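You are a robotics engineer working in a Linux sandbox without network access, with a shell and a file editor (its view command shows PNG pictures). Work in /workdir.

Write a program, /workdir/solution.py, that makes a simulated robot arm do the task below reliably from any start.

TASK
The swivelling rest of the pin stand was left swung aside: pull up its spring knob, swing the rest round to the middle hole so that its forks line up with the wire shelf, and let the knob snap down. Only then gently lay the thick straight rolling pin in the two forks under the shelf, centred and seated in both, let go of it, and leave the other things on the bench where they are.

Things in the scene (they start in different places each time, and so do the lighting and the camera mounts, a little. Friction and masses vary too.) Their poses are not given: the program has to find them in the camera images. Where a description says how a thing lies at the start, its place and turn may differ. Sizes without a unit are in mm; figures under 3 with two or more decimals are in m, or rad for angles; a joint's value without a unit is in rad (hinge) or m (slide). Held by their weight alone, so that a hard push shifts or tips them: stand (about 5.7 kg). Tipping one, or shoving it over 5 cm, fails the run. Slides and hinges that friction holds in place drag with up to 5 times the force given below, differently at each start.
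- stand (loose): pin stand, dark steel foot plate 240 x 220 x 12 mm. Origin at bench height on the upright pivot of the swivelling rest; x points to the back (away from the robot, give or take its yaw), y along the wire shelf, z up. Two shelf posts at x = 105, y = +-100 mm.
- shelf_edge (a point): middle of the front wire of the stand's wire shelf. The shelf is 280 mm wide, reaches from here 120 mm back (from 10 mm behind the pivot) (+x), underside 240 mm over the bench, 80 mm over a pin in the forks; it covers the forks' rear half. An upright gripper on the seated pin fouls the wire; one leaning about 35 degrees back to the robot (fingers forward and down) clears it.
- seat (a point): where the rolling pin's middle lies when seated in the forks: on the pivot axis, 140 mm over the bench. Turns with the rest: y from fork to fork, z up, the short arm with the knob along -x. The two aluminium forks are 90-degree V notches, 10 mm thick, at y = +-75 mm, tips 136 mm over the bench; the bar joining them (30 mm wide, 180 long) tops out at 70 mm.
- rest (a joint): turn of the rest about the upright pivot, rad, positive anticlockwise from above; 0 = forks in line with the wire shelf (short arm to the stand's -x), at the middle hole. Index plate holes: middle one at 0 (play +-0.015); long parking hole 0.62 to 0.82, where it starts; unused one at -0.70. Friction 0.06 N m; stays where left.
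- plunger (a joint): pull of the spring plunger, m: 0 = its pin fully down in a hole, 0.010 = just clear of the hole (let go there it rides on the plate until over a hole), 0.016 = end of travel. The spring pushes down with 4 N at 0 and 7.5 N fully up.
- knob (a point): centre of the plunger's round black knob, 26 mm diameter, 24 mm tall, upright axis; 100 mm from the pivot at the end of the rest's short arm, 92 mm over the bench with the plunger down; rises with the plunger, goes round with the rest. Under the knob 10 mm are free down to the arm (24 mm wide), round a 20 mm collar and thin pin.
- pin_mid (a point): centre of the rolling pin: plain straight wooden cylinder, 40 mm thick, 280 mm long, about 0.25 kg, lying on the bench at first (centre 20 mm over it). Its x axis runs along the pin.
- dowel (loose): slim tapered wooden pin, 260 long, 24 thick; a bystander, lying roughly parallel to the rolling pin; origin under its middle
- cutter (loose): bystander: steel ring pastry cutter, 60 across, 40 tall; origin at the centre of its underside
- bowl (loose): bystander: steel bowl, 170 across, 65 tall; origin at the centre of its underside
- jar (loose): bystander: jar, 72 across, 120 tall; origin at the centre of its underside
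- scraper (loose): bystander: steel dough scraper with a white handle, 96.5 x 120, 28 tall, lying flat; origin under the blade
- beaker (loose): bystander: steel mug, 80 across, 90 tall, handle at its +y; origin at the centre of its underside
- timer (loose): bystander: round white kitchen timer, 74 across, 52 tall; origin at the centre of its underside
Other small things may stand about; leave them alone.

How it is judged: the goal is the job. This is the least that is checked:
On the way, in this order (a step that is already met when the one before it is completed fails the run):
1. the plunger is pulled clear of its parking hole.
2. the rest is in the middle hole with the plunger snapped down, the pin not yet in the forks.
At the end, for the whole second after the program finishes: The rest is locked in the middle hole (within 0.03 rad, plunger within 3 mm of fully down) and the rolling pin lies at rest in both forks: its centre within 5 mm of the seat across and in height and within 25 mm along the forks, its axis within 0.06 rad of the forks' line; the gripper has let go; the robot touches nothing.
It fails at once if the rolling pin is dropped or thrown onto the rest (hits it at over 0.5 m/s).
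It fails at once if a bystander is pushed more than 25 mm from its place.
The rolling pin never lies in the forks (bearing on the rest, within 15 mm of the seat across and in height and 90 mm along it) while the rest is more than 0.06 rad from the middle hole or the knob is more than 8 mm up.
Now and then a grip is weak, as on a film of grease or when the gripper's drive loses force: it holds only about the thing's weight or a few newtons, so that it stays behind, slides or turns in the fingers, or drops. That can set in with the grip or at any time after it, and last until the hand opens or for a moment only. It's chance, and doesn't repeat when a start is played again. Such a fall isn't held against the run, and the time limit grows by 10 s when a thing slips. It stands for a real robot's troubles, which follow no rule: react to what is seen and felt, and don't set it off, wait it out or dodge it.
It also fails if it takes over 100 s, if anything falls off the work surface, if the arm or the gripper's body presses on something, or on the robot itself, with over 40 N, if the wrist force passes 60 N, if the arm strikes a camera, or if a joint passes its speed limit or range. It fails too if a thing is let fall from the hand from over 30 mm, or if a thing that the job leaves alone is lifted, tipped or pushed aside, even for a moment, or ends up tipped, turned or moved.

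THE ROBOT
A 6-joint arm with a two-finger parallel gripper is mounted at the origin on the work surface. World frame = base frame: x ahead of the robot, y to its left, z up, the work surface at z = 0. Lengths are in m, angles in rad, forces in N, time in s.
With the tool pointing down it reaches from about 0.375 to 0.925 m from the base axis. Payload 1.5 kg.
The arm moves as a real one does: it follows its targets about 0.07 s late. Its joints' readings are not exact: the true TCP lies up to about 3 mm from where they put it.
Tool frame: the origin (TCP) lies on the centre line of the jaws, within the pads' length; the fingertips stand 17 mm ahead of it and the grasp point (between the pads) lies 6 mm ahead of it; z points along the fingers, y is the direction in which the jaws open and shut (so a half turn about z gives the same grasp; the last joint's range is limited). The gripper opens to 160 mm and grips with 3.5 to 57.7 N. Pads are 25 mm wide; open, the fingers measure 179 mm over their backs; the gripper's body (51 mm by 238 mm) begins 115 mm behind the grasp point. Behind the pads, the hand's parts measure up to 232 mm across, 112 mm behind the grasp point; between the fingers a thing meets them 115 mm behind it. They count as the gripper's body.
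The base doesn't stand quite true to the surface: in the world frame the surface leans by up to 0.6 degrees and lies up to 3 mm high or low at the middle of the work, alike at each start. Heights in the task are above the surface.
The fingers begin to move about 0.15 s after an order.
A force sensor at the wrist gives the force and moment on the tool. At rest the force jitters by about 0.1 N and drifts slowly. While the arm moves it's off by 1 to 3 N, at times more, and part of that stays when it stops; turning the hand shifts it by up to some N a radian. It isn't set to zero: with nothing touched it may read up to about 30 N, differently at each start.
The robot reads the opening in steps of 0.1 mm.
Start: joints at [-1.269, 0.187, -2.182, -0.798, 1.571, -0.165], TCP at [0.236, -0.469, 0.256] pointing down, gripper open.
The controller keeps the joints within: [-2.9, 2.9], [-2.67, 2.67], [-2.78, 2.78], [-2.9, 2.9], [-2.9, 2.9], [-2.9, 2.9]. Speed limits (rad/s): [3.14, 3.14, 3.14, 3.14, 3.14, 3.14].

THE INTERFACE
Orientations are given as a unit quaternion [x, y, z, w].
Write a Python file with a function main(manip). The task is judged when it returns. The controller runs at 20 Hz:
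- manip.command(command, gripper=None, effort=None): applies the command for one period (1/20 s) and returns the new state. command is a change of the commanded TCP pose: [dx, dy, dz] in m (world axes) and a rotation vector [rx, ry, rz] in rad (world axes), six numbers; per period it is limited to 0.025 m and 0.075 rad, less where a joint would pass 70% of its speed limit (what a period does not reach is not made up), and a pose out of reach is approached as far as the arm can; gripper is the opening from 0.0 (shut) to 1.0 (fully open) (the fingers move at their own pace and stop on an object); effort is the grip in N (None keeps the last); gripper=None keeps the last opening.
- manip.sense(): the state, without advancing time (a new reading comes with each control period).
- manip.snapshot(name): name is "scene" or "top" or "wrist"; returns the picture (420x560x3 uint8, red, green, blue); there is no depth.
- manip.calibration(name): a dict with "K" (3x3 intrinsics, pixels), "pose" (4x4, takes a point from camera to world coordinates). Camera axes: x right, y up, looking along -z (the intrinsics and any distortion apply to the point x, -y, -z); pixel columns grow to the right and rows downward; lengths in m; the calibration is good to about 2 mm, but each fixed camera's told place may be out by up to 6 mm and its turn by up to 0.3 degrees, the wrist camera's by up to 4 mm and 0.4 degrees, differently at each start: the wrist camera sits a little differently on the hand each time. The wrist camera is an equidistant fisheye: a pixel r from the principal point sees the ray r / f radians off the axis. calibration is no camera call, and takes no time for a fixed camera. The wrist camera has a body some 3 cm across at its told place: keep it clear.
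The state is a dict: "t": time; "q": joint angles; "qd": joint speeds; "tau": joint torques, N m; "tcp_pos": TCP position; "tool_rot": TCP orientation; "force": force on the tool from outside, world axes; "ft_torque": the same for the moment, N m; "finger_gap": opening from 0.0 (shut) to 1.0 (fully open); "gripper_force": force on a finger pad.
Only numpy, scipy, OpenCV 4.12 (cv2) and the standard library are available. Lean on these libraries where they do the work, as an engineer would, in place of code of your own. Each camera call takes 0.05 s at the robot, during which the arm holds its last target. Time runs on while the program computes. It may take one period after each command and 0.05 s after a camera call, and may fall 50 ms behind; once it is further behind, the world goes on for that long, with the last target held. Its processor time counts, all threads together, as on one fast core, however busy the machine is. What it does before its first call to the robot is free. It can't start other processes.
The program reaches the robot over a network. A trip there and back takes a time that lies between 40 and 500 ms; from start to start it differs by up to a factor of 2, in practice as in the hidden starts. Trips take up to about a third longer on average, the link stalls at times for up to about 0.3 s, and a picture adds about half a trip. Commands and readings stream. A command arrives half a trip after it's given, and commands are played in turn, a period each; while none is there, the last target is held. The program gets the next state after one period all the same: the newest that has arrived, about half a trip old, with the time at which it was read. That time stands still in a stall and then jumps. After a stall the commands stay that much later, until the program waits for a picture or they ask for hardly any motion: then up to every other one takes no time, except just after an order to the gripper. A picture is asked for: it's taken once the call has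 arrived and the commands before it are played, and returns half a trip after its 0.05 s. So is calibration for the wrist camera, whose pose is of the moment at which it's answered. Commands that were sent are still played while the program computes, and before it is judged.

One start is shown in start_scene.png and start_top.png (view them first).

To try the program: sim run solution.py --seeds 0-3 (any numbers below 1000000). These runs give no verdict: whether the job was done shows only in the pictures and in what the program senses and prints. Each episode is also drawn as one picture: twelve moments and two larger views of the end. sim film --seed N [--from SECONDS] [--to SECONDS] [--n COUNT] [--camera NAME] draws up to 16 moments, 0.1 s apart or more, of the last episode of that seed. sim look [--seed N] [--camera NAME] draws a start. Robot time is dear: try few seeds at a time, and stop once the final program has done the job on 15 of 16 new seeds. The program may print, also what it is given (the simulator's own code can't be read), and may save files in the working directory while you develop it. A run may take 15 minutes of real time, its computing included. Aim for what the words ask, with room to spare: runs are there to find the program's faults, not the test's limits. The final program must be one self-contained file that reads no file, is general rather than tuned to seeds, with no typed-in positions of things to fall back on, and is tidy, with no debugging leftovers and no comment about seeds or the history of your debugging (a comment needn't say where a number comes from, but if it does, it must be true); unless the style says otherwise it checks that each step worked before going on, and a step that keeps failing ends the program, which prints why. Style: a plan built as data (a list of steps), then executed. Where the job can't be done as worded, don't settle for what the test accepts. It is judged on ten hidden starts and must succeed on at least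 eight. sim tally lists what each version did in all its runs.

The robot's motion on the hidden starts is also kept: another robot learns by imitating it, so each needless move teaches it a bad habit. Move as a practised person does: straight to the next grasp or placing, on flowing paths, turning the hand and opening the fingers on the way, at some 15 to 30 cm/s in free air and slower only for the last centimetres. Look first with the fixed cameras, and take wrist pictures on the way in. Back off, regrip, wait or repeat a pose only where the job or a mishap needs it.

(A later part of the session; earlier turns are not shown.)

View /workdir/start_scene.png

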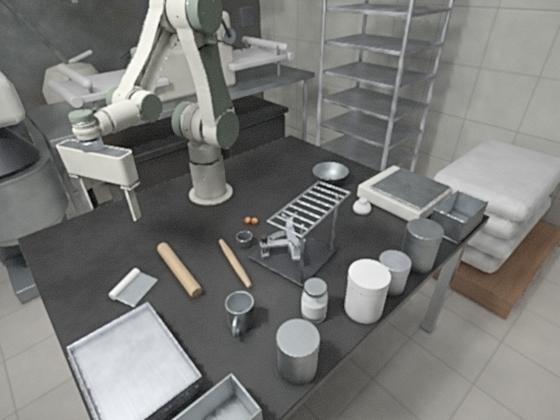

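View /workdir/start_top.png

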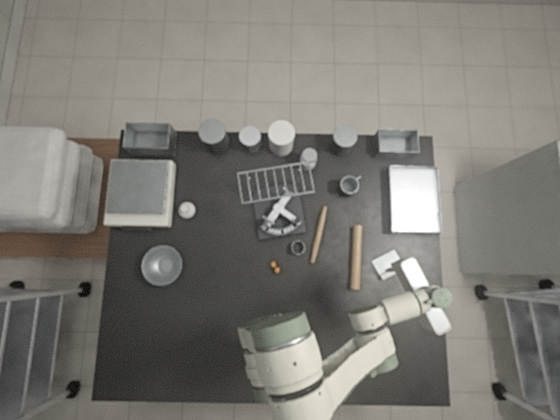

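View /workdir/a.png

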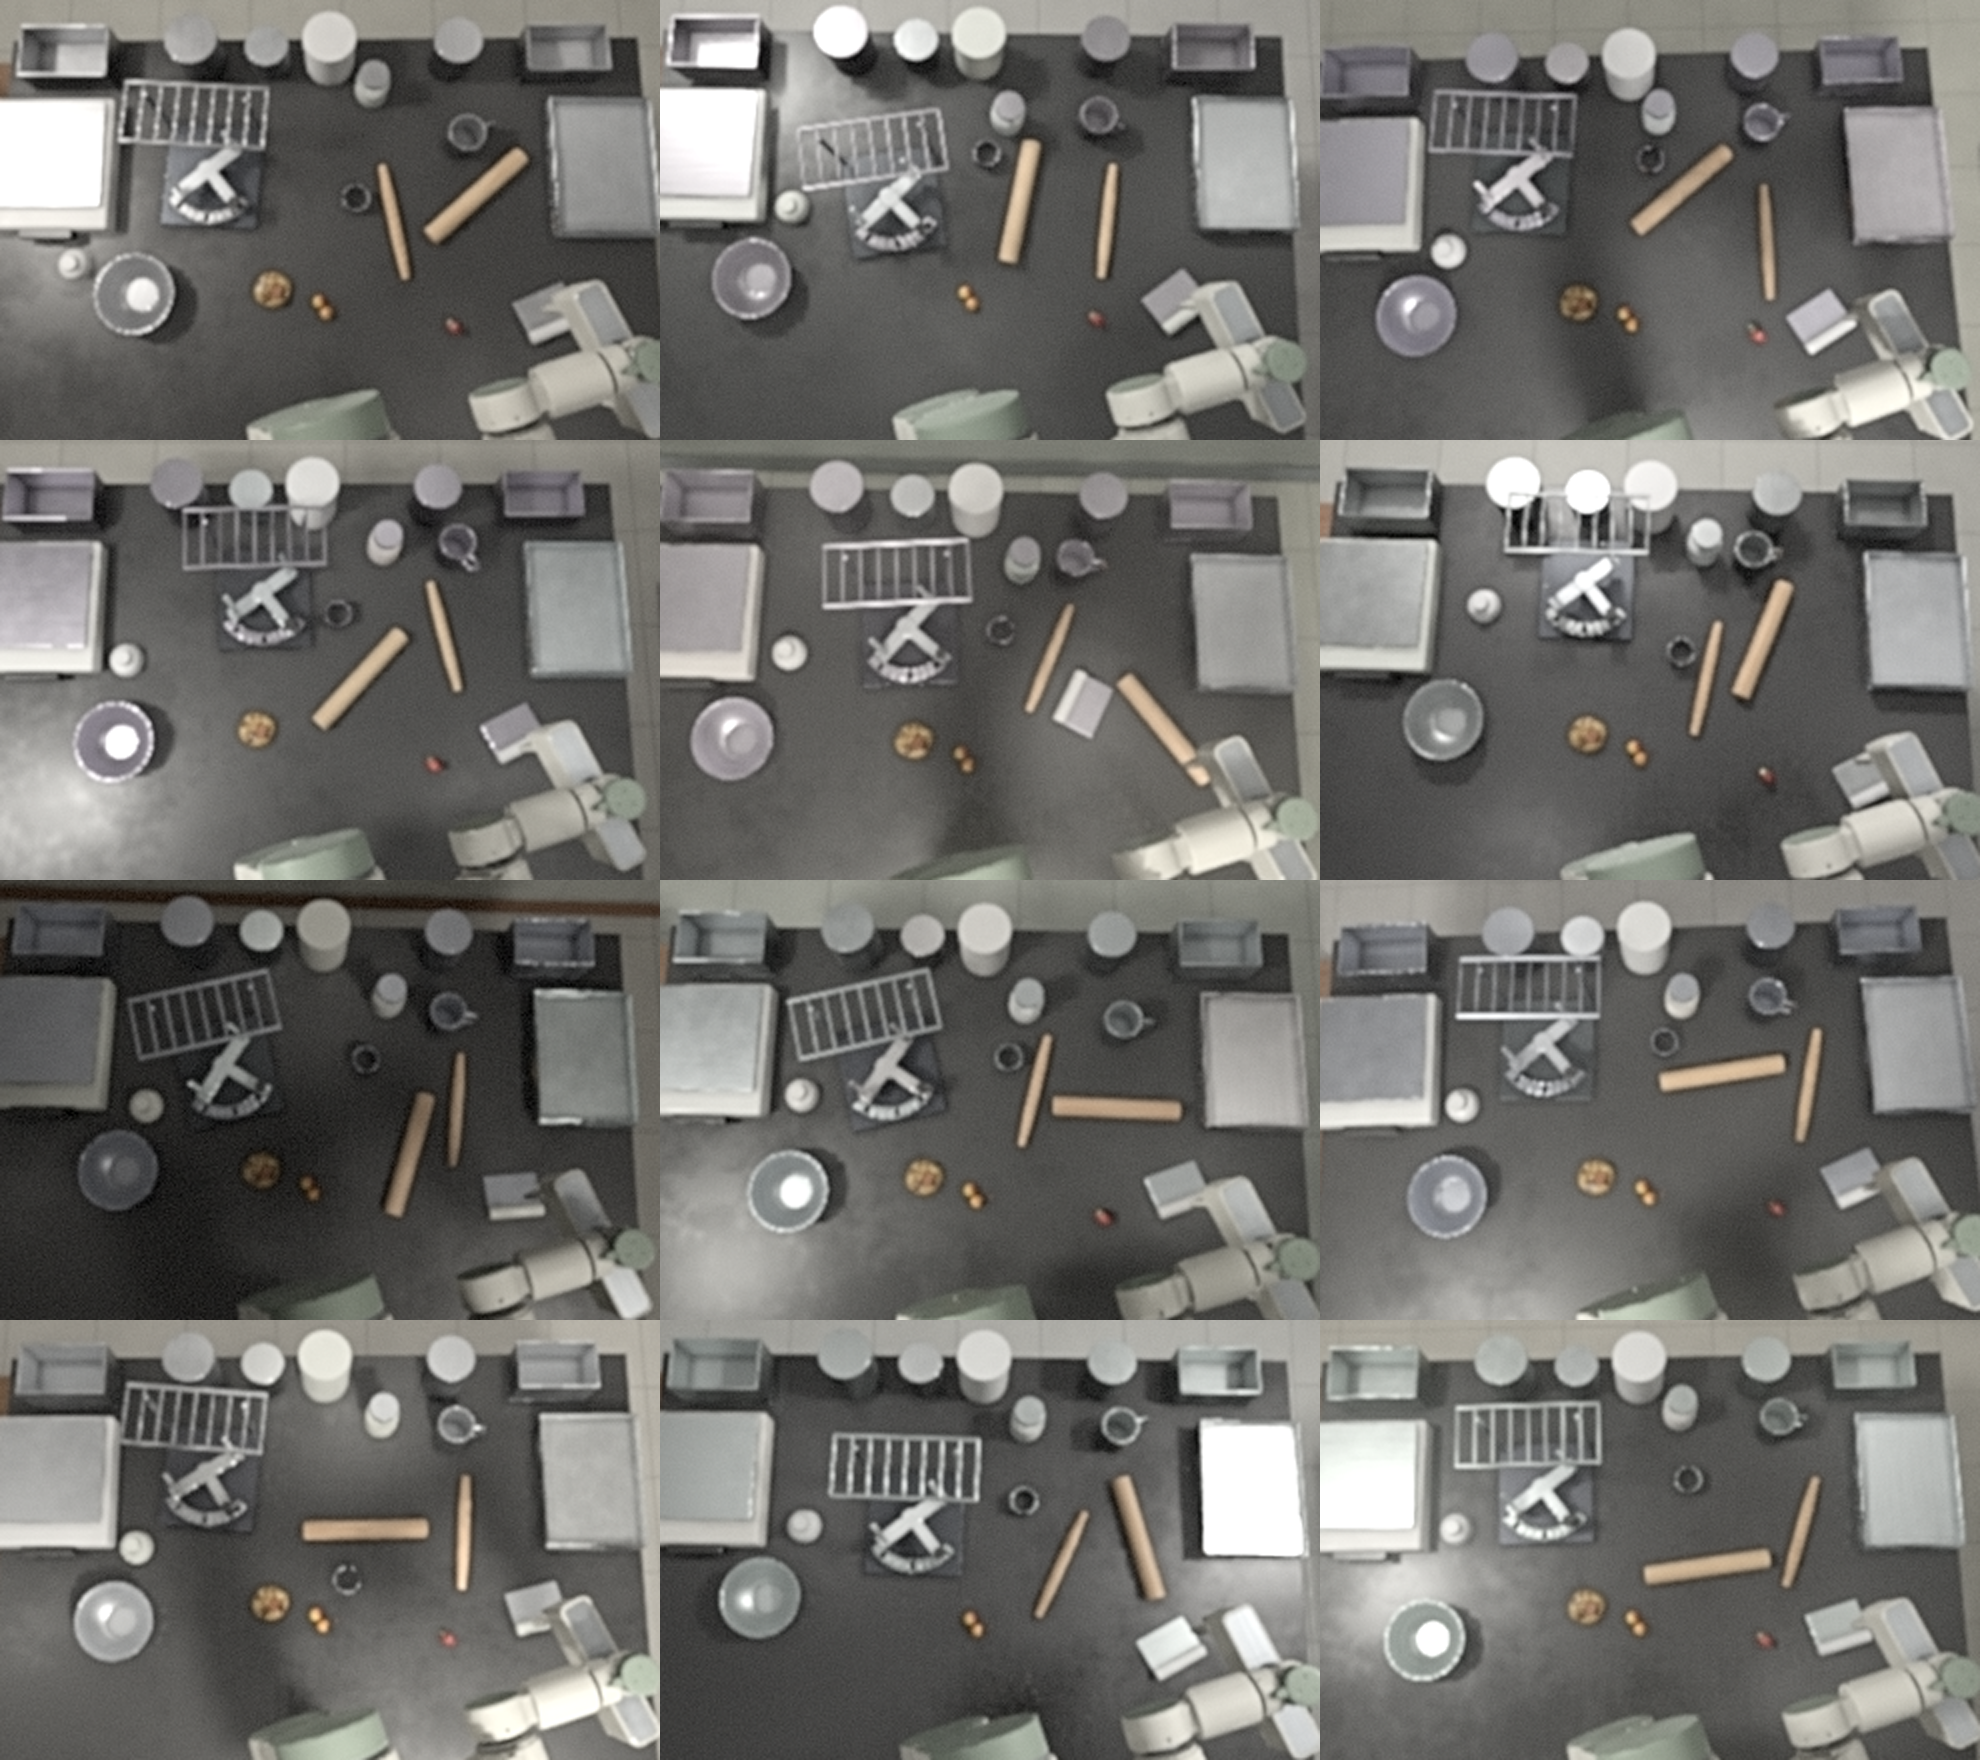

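```bash
cd /workdir; cat > t1.py <<'E'
import cv2,pickle,numpy as np
def proj(P,c):
    T=c['pose'];K=c['K'];p=(P-T[:3,3])@T[:3,:3]
    return np.stack([K[0,2]+K[0,0]*p[...,0]/-p[...,2],K[1,2]+K[1,1]*p[...,1]/p[...,2]],-1)
o=[]
for k in (0,1):
    p=pickle.load(open(f'd/p{k}.pkl','rb'))
    xs=np.arange(0.95,0.5,-0.0005);ys=np.arange(0.5,-0.05,-0.0005)
    X,Y=np.meshgrid(xs,ys,indexing='ij')
    uv=proj(np.stack([X,Y,0*X+.243],-1),p['top_c']).astype(np.float32)
    o.append(cv2.remap(p['top'],uv,None,cv2.INTER_CUBIC))
cv2.imwrite('a.png',np.vstack(o)[...,::-1])
from scipy.spatial.transform import Rotation as R
s=p['s'];T=np.eye(4);T[:3,:3]=R.from_quat(s['tool_rot']).as_matrix();T[:3,3]=s['tcp_pos']
print(np.round(np.linalg.inv(T)@p['wrist_c']['pose'],4))
E
python3 t1.py
```

View /workdir/a.png

```text
[[-3.000e-04  9.736e-01  2.281e-01  7.300e-02]
 [ 1.000e+00  2.000e-04  4.000e-04  1.270e-02]
 [ 4.000e-04  2.281e-01 -9.736e-01 -1.813e-01]
 [ 0.000e+00  0.000e+00  0.000e+00  1.000e+00]]
```

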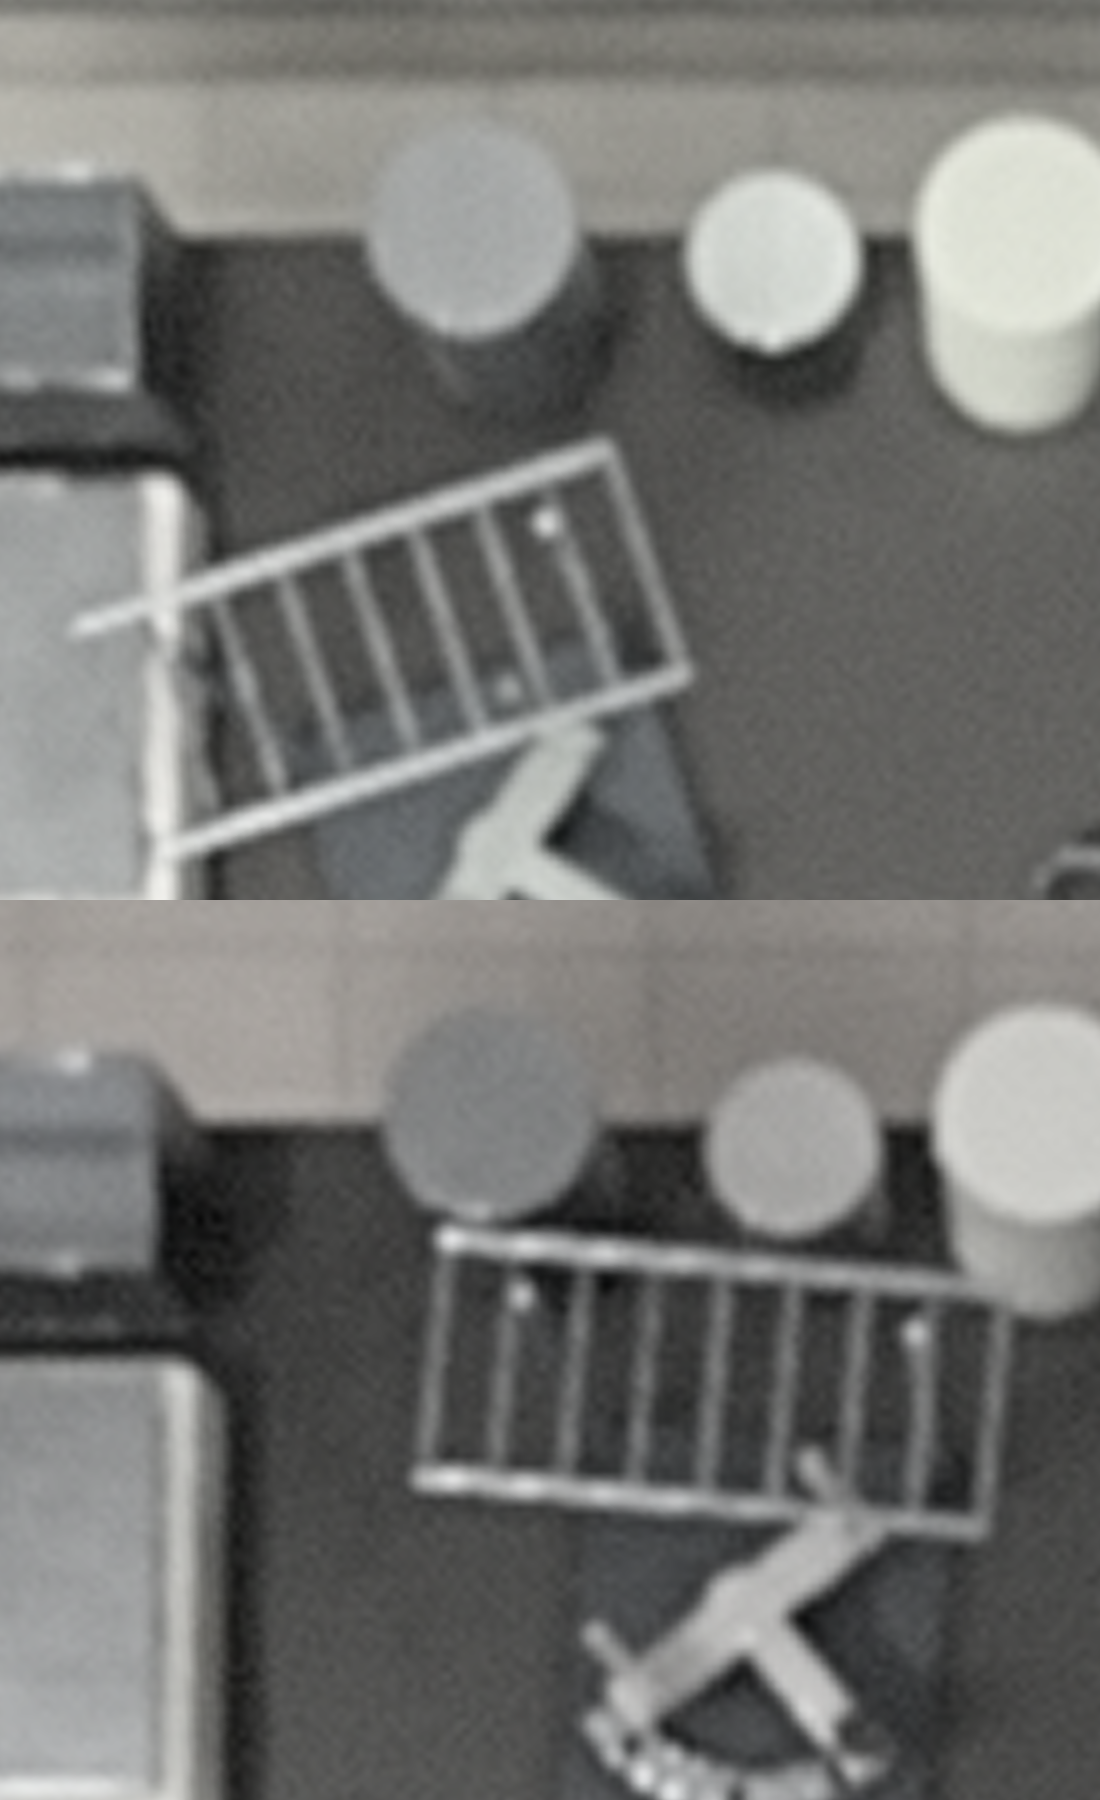

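```bash
cd /workdir; cat > base.py <<'E'
import numpy as np, cv2
from scipy.spatial.transform import Rotation as Rot
def Rz(a): return Rot.from_rotvec([0,0,a]).as_matrix()
def Ry(a): return Rot.from_rotvec([0,a,0]).as_matrix()
DOWN=np.diag([1.,-1,-1])
def proj(P,c,fish=False):
    T=c['pose'];K=c['K'];p=((P-T[:3,3])@T[:3,:3])*[1,-1,-1]
    if fish:
        r=np.hypot(p[...,0],p[...,1])+1e-12; s=np.arctan2(r,p[...,2])/r
    else: s=1/p[...,2]
    return p[...,:2]*s[...,None]*K[0,0]+K[:2,2]
def find_stand(img,c):
    g=np.log(cv2.GaussianBlur(cv2.cvtColor(img,cv2.COLOR_RGB2GRAY).astype(np.float32),(0,0),.6)+10)
    ridge=np.minimum(cv2.morphologyEx(g,cv2.MORPH_TOPHAT,np.ones((5,5),np.uint8)),.35)
    res=.003;xs=np.arange(.25,1.1,res);ys=np.arange(-.6,.65,res)
    X,Y=np.meshgrid(xs,ys,indexing='ij')
    def plane(im,z): return cv2.remap(im,proj(np.stack([X,Y,0*X+z],-1),c).astype(np.float32),None,cv2.INTER_LINEAR)
    A=plane(ridge,.243)
    n=62;best=(-9,)
    for yaw in np.arange(-.7,.7,.025):
        t=np.zeros((2*n+1,2*n+1),np.float32);m=t.copy()
        def px(p): return np.int32(np.round((np.array(p)@Rz(yaw)[:2,:2].T/res+n)[...,::-1]*16))
        for y in np.linspace(-.14,.14,9): cv2.line(t,*map(tuple,px([[-.06,y],[.06,y]])),1,1,8,4)
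        for x in (-.06,.06): cv2.line(t,*map(tuple,px([[x,-.14],[x,.14]])),1,2,8,4)
        t=cv2.GaussianBlur(t,(0,0),.8); t-=cv2.GaussianBlur(t,(0,0),4)
        s=cv2.matchTemplate(A,t/np.linalg.norm(t),cv2.TM_CCORR)
        _,v,_,(j,i)=cv2.minMaxLoc(s)
        if v>best[0]: best=(v,xs[i+n]-.07*np.cos(yaw),ys[j+n]-.07*np.sin(yaw),yaw)
    return best
E
cat > ex1.py <<'E'
import pickle,os
def main(m):
    s=m.sense();out={'shots':[],'log':[]}
    for n in ('top','scene','wrist'):
        out[n]=m.snapshot(n); out[n+'_c']=m.calibration(n)
    out['s']=s=m.sense()
    v,x,y,yaw=find_stand(out['top'],out['top_c']);out['stand']=(x,y,yaw);print(v,x,y,yaw)
    cur=[s['tcp_pos'].copy(),Rot.from_quat(s['tool_rot'])]
    def go(p,R,T,g=None):
        R=Rot.from_matrix(R);n=int(T*20);dp=p-cur[0];dr=(R*cur[1].inv()).as_rotvec();u=np.linspace(0,1,n+1);f=10*u**3-15*u**4+6*u**5
        p0=cur[0]
        for k,d in enumerate(np.diff(f)):
            s=m.command(np.r_[dp*d,dr*d],g);s['cmd']=p0+dp*f[k+1];out['log'].append(s)
        cur[:]=p,R
    def shot():
        im=m.snapshot('wrist');s=m.sense();c=m.calibration('wrist');s2=m.sense()
        out['shots'].append((im,c,s2))
        print(round(s['t'],2),np.round((s['tcp_pos']-cur[0])*1e3,1),np.round((s2['tcp_pos']-cur[0])*1e3,1),np.round((Rot.from_quat(s2['tool_rot'])*cur[1].inv()).as_rotvec(),4),np.round(s2['q'],2),np.round(s2['force'],1))
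    S=lambda *p:np.array([x,y,0])+Rz(yaw)@np.array(p)
    H=lambda a,l:Rz(yaw+a)@Ry(-l)@DOWN
    go(S(-.15,-.09,.22),H(.4,.45),3.5,.35);shot()
    go(S(-.11,-.08,.15),H(.4,.45),1.2);shot()
    go(S(-.13,0,.15),H(0,.45),1.2);shot()
    go(S(-.16,0,.12),H(0,.9),1.4,0.);shot()
    go(S(-.16,.08,.2),H(-.5,.5),1.7,1.);shot()
    go(S(-.12,0,.2),Rz(yaw)@Ry(-.6)@Rz(-np.pi/2)@DOWN,2.2,.25);shot()
    go(S(-.05,0,.38),H(0,0),3,.25);shot()
    k=len([f for f in os.listdir('d') if f.startswith('e')])
    pickle.dump(out,open(f'd/e{k}.pkl','wb'))
E
python3 -c "
from base import *;import pickle,time
for k in (0,1):
    p=pickle.load(open(f'd/p{k}.pkl','rb'));t=time.process_time();print(find_stand(p['top'],p['top_c']),time.process_time()-t)
for i in range(1,13): print(np.round(find_stand(cv2.imread(f'pics/look_{i}.png')[...,::-1].copy(),p['top_c']),3))
"; cat base.py ex1.py > run1.py; sim run run1.py --seeds 1
```

```text
(6.770838737487793, np.float64(0.5586644491509632), np.float64(0.2866483849900107), np.float64(0.32500000000000084)) 0.14236774099999994
(7.280447959899902, np.float64(0.6393497084305386), np.float64(0.15098833916527862), np.float64(-0.09999999999999942)) 0.10393872799999992
[ 6.976  0.621  0.228 -0.05 ]
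[5.138 0.55  0.179 0.15 ]
[ 7.175  0.6    0.248 -0.025]
[5.34  0.657 0.105 0.05 ]
[7.583 0.582 0.138 0.05 ]
[3.586 0.687 0.102 0.   ]
[7.289 0.581 0.188 0.225]
[7.864 0.581 0.187 0.25 ]
[6.177 0.636 0.193 0.025]
[ 7.162  0.654  0.233 -0.075]
[ 7.112  0.555  0.125 -0.025]
[7.416 0.618 0.195 0.05 ]
seed 1: ran (22.13 s, 0.06 s of it while the program computed)
  peaks (forces smoothed over 0.04 s; joint_speed as a share of its limit): {'wrist_N': 5.71, 'joint_speed': 0.58}
  printed:
    6.770838737487793 0.5586644491509632 0.2866483849900107 0.32500000000000084
    5.43 [ 14.2 -12.3  19.6] [ 14.1 -12.1  19.5] [0.0019 0.0065 0.0028] [-0.05  0.33 -2.69 -1.77  1.88 -0.73] [ 0.8 -6.8 -4. ]
    7.38 [ 14.4 -12.   19.6] [ 14.5 -12.   19.8] [0.002  0.0054 0.003 ] [ 0.01  0.69 -2.6  -2.06  1.86 -0.67] [ 0.6 -7.1 -4.1]
    9.31 [ 14.  -11.6  19.6] [ 14.1 -12.   19.6] [0.0045 0.0052 0.0031] [ 0.3   0.8  -2.65 -2.33  1.59 -0.02] [ 1.6 -7.4 -4.1]
    11.41 [84.6 32.8 52.8] [84.5 33.  52.6] [-0.0349  0.0857 -0.0065] [ 0.36  1.2  -2.46 -2.9   1.54  0.03] [-0.1 -8.3 -3.9]
    13.82 [83.2 32.8 52.1] [84.1 33.3 52.4] [ 0.008   0.0924 -0.003 ] [ 0.62  0.39 -2.28 -1.39  1.28  0.75] [ 2.  -8.5 -4.2]
    16.75 [84.8 33.2 53. ] [84.7 33.3 52.9] [0.0689 0.0318 0.0522] [ 0.3   0.61 -2.43 -2.06  1.68  1.55] [  0.1 -12.7  -5.7]
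    20.46 [84.4 33.  52.4] [84.6 33.1 52.7] [-0.0374  0.0845  0.0005] [ 0.34  0.36 -1.28  0.02  1.56  0.02] [ 3.3 -7.  -6.1]
seed 1 drawn, picture: /workdir/pics/film_3_1.png
1 run
```

```bash
cd /workdir; cat > t2.py <<'E'
from base import *;import pickle
from scipy.optimize import least_squares
e=pickle.load(open('d/e0.pkl','rb'))
ims=[cv2.resize(s[0],None,fx=1.7,fy=1.7,interpolation=cv2.INTER_CUBIC) for s in e['shots']];ims.append(ims[0]*0)
cv2.imwrite('a.png',np.vstack([np.hstack(ims[i*2:i*2+2]) for i in range(4)])[...,::-1])
L=e['log'];q=np.array([s['q'] for s in L]);P=np.array([s['tcp_pos'] for s in L]);R=Rot.from_quat([s['tool_rot'] for s in L])
print(q.min(0),q.max(0))
import itertools
def rv(ax,a): return Rot.from_rotvec(np.outer(a,ax))
X,Y,Z=np.eye(3)
res=[]
for sg in itertools.product((1,-1),repeat=5):
  for a5 in (0,2):
   for a6 in (0,1,2):
    I=np.eye(3)
    Rm=rv(Z,q[:,0])*rv(Y,sg[0]*q[:,1]+sg[1]*q[:,2]+sg[2]*q[:,3])*rv(I[a5],sg[3]*q[:,4])*rv(I[a6],sg[4]*q[:,5])
    D=Rm.inv()*R;res.append(((D*D[0].inv()).magnitude().max(),sg,a5,a6,D[0].as_matrix().round(3)))
res.sort(key=lambda r:r[0])
for r in res[:3]:print(r)
_,sg,a5,a6,_=res[0]
R1=rv(Z,q[:,0]);R2=R1*rv(Y,sg[0]*q[:,1]);R3=R2*rv(Y,sg[1]*q[:,2]);R4=R3*rv(Y,sg[2]*q[:,3]);R5=R4*rv(I[a5],sg[3]*q[:,4])
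A=np.concatenate([np.tile(np.eye(3),(len(q),1,1))]+[r.as_matrix() for r in (R1,R2,R3,R4,R)],2).reshape(-1,18)
keep=[2,3,4,6,8,9,11,12,14,15,16,17]
x=np.linalg.lstsq(A[:,keep],P.ravel(),rcond=None)[0];print(dict(zip(keep,x.round(4))),np.abs(A[:,keep]@x-P.ravel()).max())
for s in L[:75:3]:print(round(s['t'],2),((s['tcp_pos']-s['cmd'])*1e3).round(1),s['q'].round(2))
for im,c,s in e['shots']:
    T=np.eye(4);T[:3,:3]=Rot.from_quat(s['tool_rot']).as_matrix();T[:3,3]=s['tcp_pos'];print(np.round(np.linalg.inv(T)@c['pose'],4)[:3].ravel())
E
python3 t2.py
```

View /workdir/a.png

```text
[-1.26927035 -0.12185506 -2.77663175 -2.90051764  1.27843742 -0.72865716] [ 6.16737039e-01  1.20133998e+00 -1.30510875e+00  6.20841794e-04
  1.88365317e+00  1.54705975e+00]
(np.float64(1.1032623100843845e-15), (1, -1, 1, 1, -1), 2, 1, array([[ 0., -1.,  0.],
       [-0., -0., -1.],
       [ 1.,  0., -0.]]))
(np.float64(0.4416160442166668), (1, -1, 1, -1, 1), 0, 0, array([[ 0., -0.,  1.],
       [-1., -0.,  0.],
       [ 0., -1., -0.]]))
(np.float64(0.4416232686636433), (1, -1, 1, 1, 1), 0, 0, array([[ 0., -0.,  1.],
       [ 1., -0., -0.],
       [ 0.,  1.,  0.]]))
{2: np.float64(0.3396), 3: np.float64(-0.0), 4: np.float64(0.0863), 6: np.float64(0.0), 8: np.float64(0.4205), 9: np.float64(-0.0), 11: np.float64(0.3339), 12: np.float64(0.0), 14: np.float64(0.2065), 15: np.float64(0.0), 16: np.float64(-0.0), 17: np.float64(0.2582)} 7.771561172376096e-16
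1.54 [-0. -0.  0.] [-1.27  0.19 -2.19 -0.79  1.57 -0.17]
1.68 [-0.4 -1.1  0.1] [-1.27  0.19 -2.19 -0.79  1.57 -0.17]
1.83 [-1.8 -5.3  0.3] [-1.27  0.19 -2.19 -0.79  1.57 -0.17]
1.99 [ -4.6 -14.9   1.6] [-1.27  0.19 -2.19 -0.79  1.57 -0.17]
2.12 [ -7.7 -29.7   5. ] [-1.27  0.18 -2.19 -0.8   1.57 -0.17]
2.29 [-11.8 -42.9   6.1] [-1.26  0.17 -2.21 -0.82  1.58 -0.19]
2.44 [-16.7 -59.1   7.4] [-1.25  0.15 -2.24 -0.83  1.59 -0.22]
2.58 [-22.  -74.4   8.2] [-1.23  0.12 -2.29 -0.86  1.6  -0.25]
2.73 [-26.7 -88.2   9.2] [-1.21  0.09 -2.35 -0.89  1.62 -0.3 ]
2.88 [ -31.4 -102.    10.1] [-1.17  0.04 -2.42 -0.93  1.65 -0.36]
3.02 [ -34.8 -111.8   10.8] [-1.13 -0.   -2.49 -0.97  1.68 -0.42]
3.18 [ -36.2 -116.2   11.4] [-1.07 -0.05 -2.57 -1.01  1.71 -0.49]
3.33 [ -37.4 -119.7   11.8] [-0.99 -0.1  -2.65 -1.07  1.74 -0.54]
3.48 [ -37.3 -119.9   12.2] [-0.9  -0.12 -2.71 -1.13  1.78 -0.59]
3.62 [ -36.9 -119.5   12.7] [-0.8  -0.12 -2.77 -1.22  1.81 -0.62]
3.78 [ -27.  -115.    20.5] [-0.67 -0.1  -2.78 -1.27  1.83 -0.64]
3.92 [ -20.1 -110.1   25.7] [-0.55 -0.06 -2.78 -1.34  1.85 -0.65]
4.09 [-11.7 -93.9  27.1] [-0.42  0.02 -2.78 -1.45  1.86 -0.66]
4.2 [-11.1 -90.5  26.1] [-0.35  0.08 -2.78 -1.53  1.87 -0.67]
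4.38 [ -5.1 -68.6  23.4] [-0.24  0.17 -2.76 -1.64  1.87 -0.68]
4.52 [ -0.1 -54.7  22.7] [-0.18  0.23 -2.75 -1.69  1.88 -0.7 ]
4.67 [  5.5 -38.8  22. ] [-0.12  0.27 -2.72 -1.73  1.88 -0.71]
4.83 [  9.8 -25.8  21. ] [-0.08  0.3  -2.71 -1.75  1.88 -0.72]
4.99 [ 12.6 -17.1  20.1] [-0.06  0.32 -2.69 -1.76  1.88 -0.73]
5.89 [ 13.6 -12.4  20.6] [-0.05  0.33 -2.69 -1.77  1.88 -0.73]
[-3.000e-04  9.736e-01  2.283e-01  7.300e-02  1.000e+00  3.000e-04
  4.000e-04  1.270e-02  3.000e-04  2.283e-01 -9.736e-01 -1.812e-01]
[-3.000e-04  9.736e-01  2.282e-01  7.300e-02  1.000e+00  2.000e-04
  4.000e-04  1.270e-02  4.000e-04  2.282e-01 -9.736e-01 -1.812e-01]
[-3.000e-04  9.736e-01  2.282e-01  7.300e-02  1.000e+00  2.000e-04
  4.000e-04  1.270e-02  4.000e-04  2.282e-01 -9.736e-01 -1.812e-01]
[-3.000e-04  9.736e-01  2.282e-01  7.300e-02  1.000e+00  2.000e-04
  4.000e-04  1.270e-02  3.000e-04  2.282e-01 -9.736e-01 -1.812e-01]
[-3.000e-04  9.736e-01  2.282e-01  7.300e-02  1.000e+00  2.000e-04
  4.000e-04  1.270e-02  3.000e-04  2.282e-01 -9.736e-01 -1.812e-01]
[-3.000e-04  9.736e-01  2.282e-01  7.300e-02  1.000e+00  2.000e-04
  4.000e-04  1.270e-02  4.000e-04  2.282e-01 -9.736e-01 -1.812e-01]
[-3.000e-04  9.736e-01  2.282e-01  7.300e-02  1.000e+00  2.000e-04
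  4.000e-04  1.270e-02  4.000e-04  2.282e-01 -9.736e-01 -1.812e-01]
```

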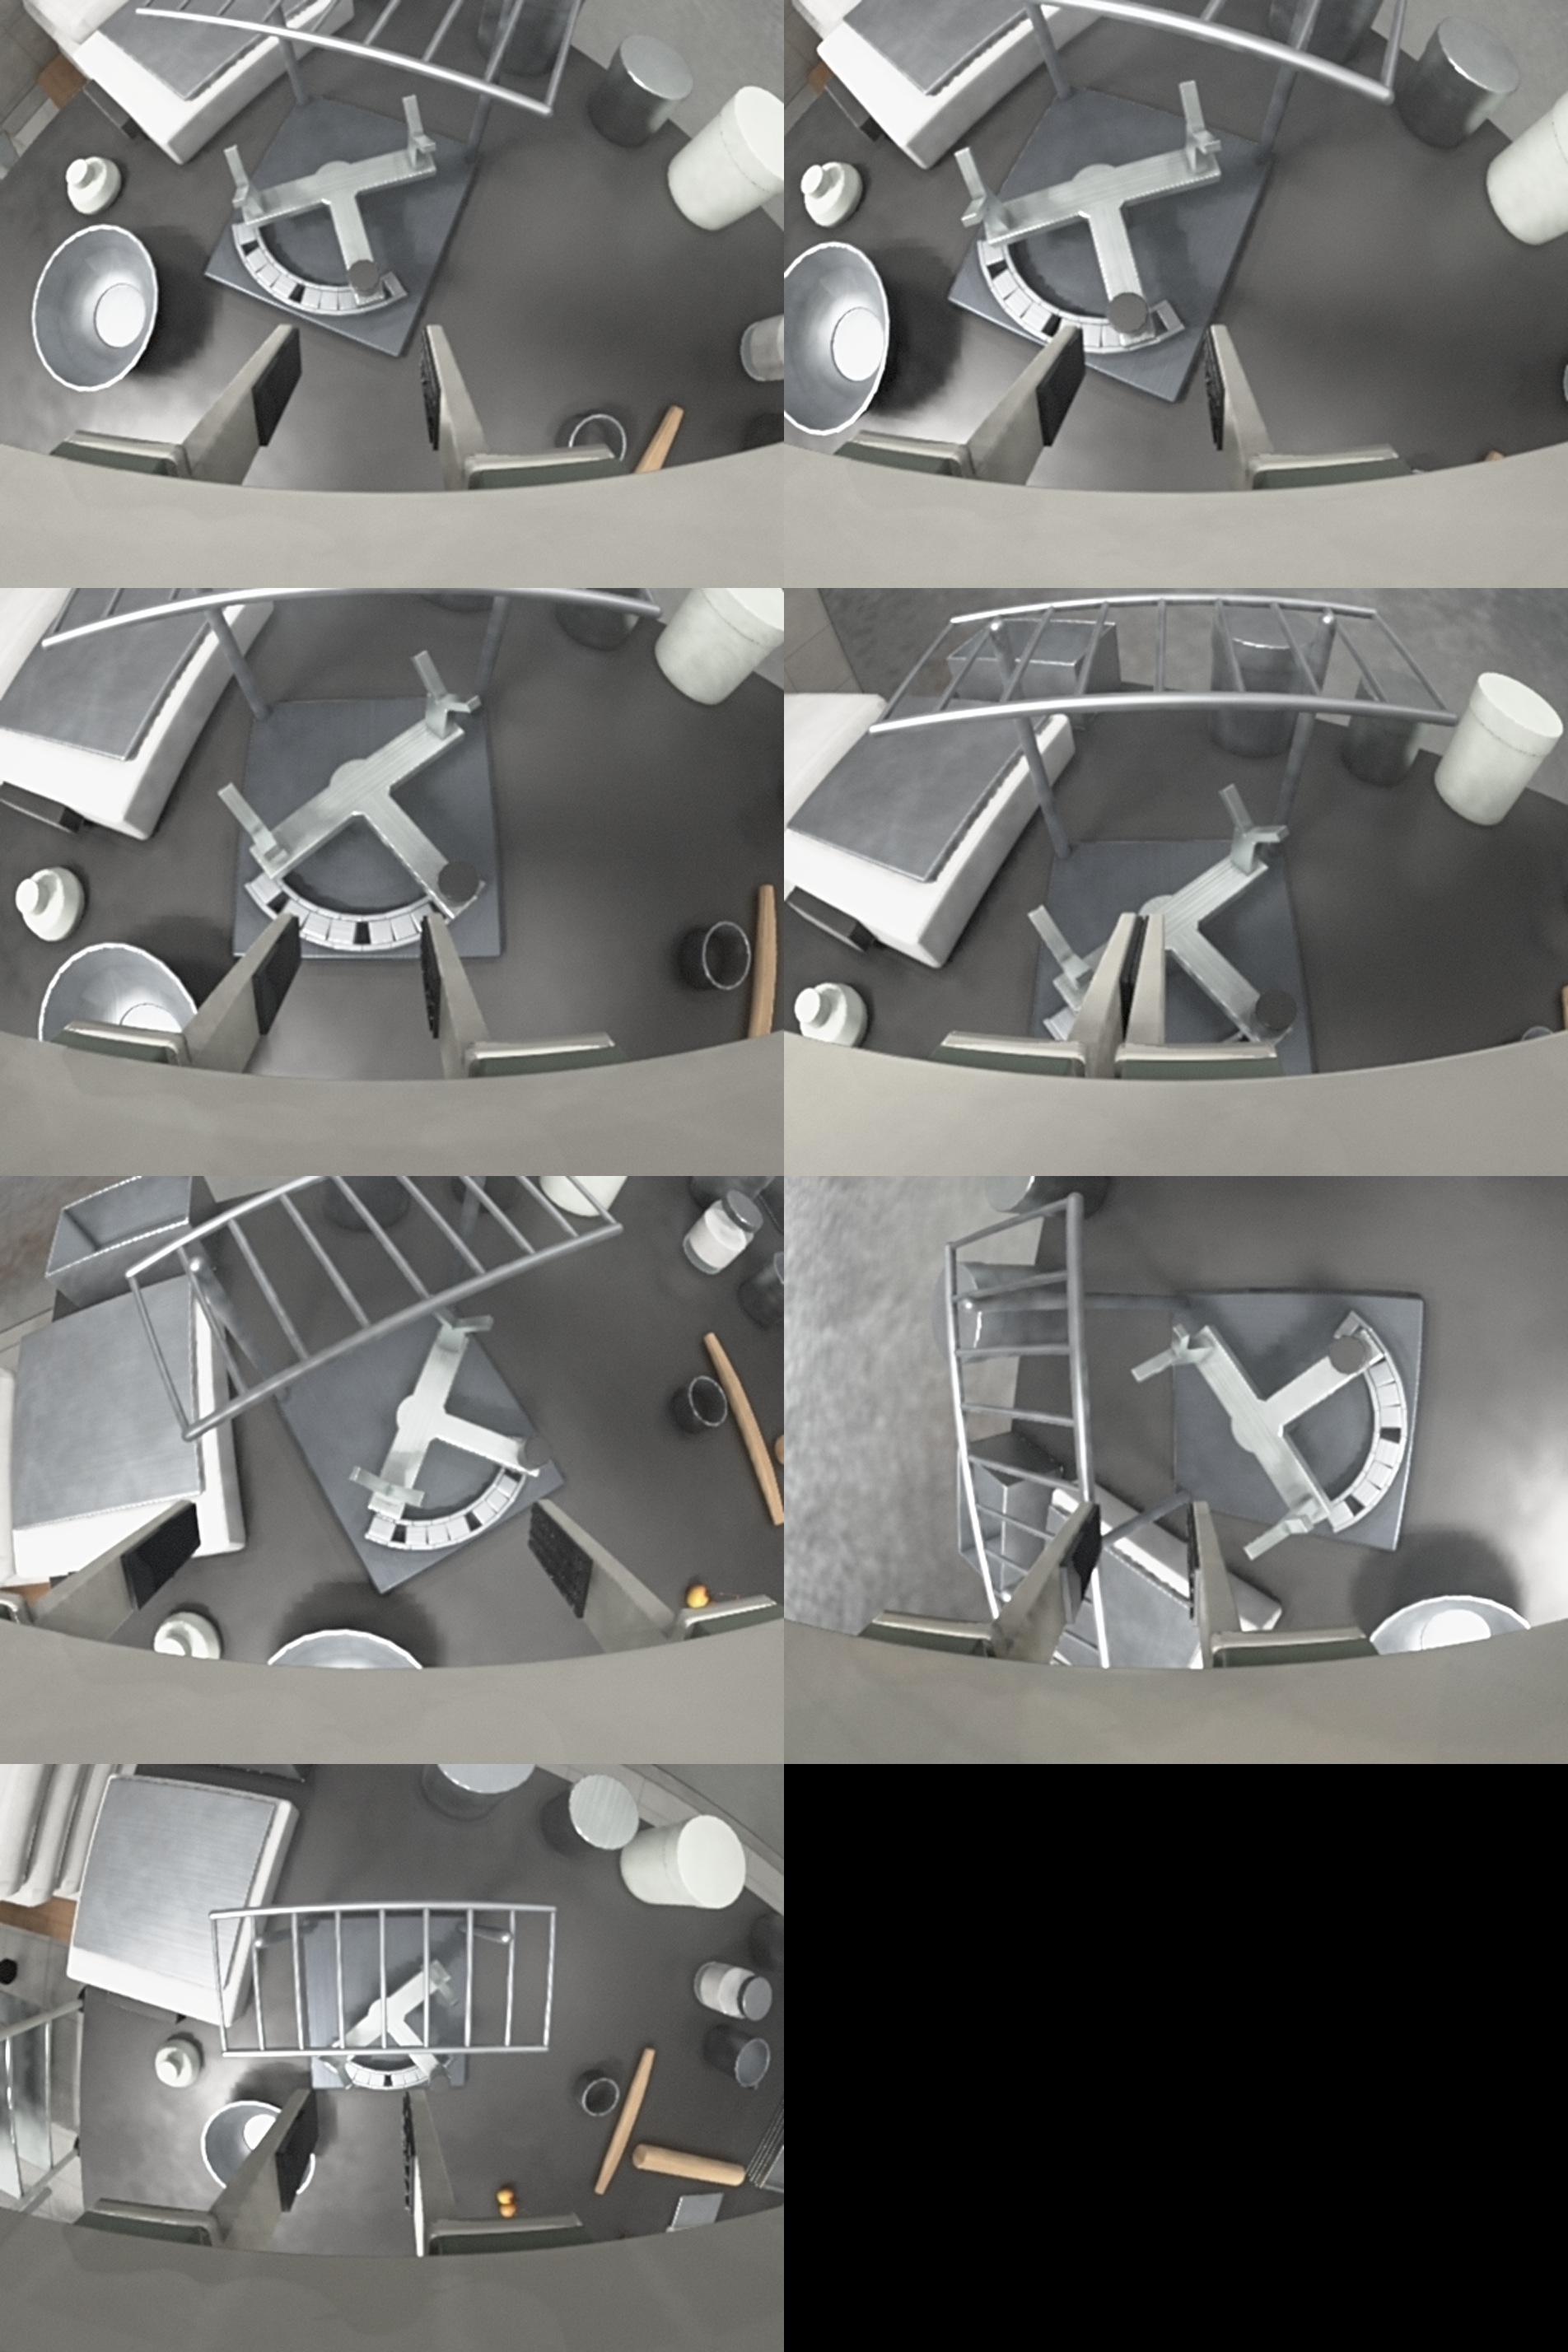

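```bash
cd /workdir; cat > t3.py <<'E'
from base import *;import pickle
e=pickle.load(open('d/e0.pkl','rb'))
S=e['shots']
cr=[S[1][0][40:300,100:400],S[2][0][30:290,130:430],S[4][0][70:330,170:470],S[5][0][50:310,220:520]]
ims=[cv2.resize(c,None,fx=3.3,fy=3.3,interpolation=cv2.INTER_CUBIC) for c in cr]
cv2.imwrite('a.png',np.vstack([np.hstack(ims[i*2:i*2+2]) for i in range(2)])[...,::-1])
E
python3 t3.py
```

View /workdir/a.png

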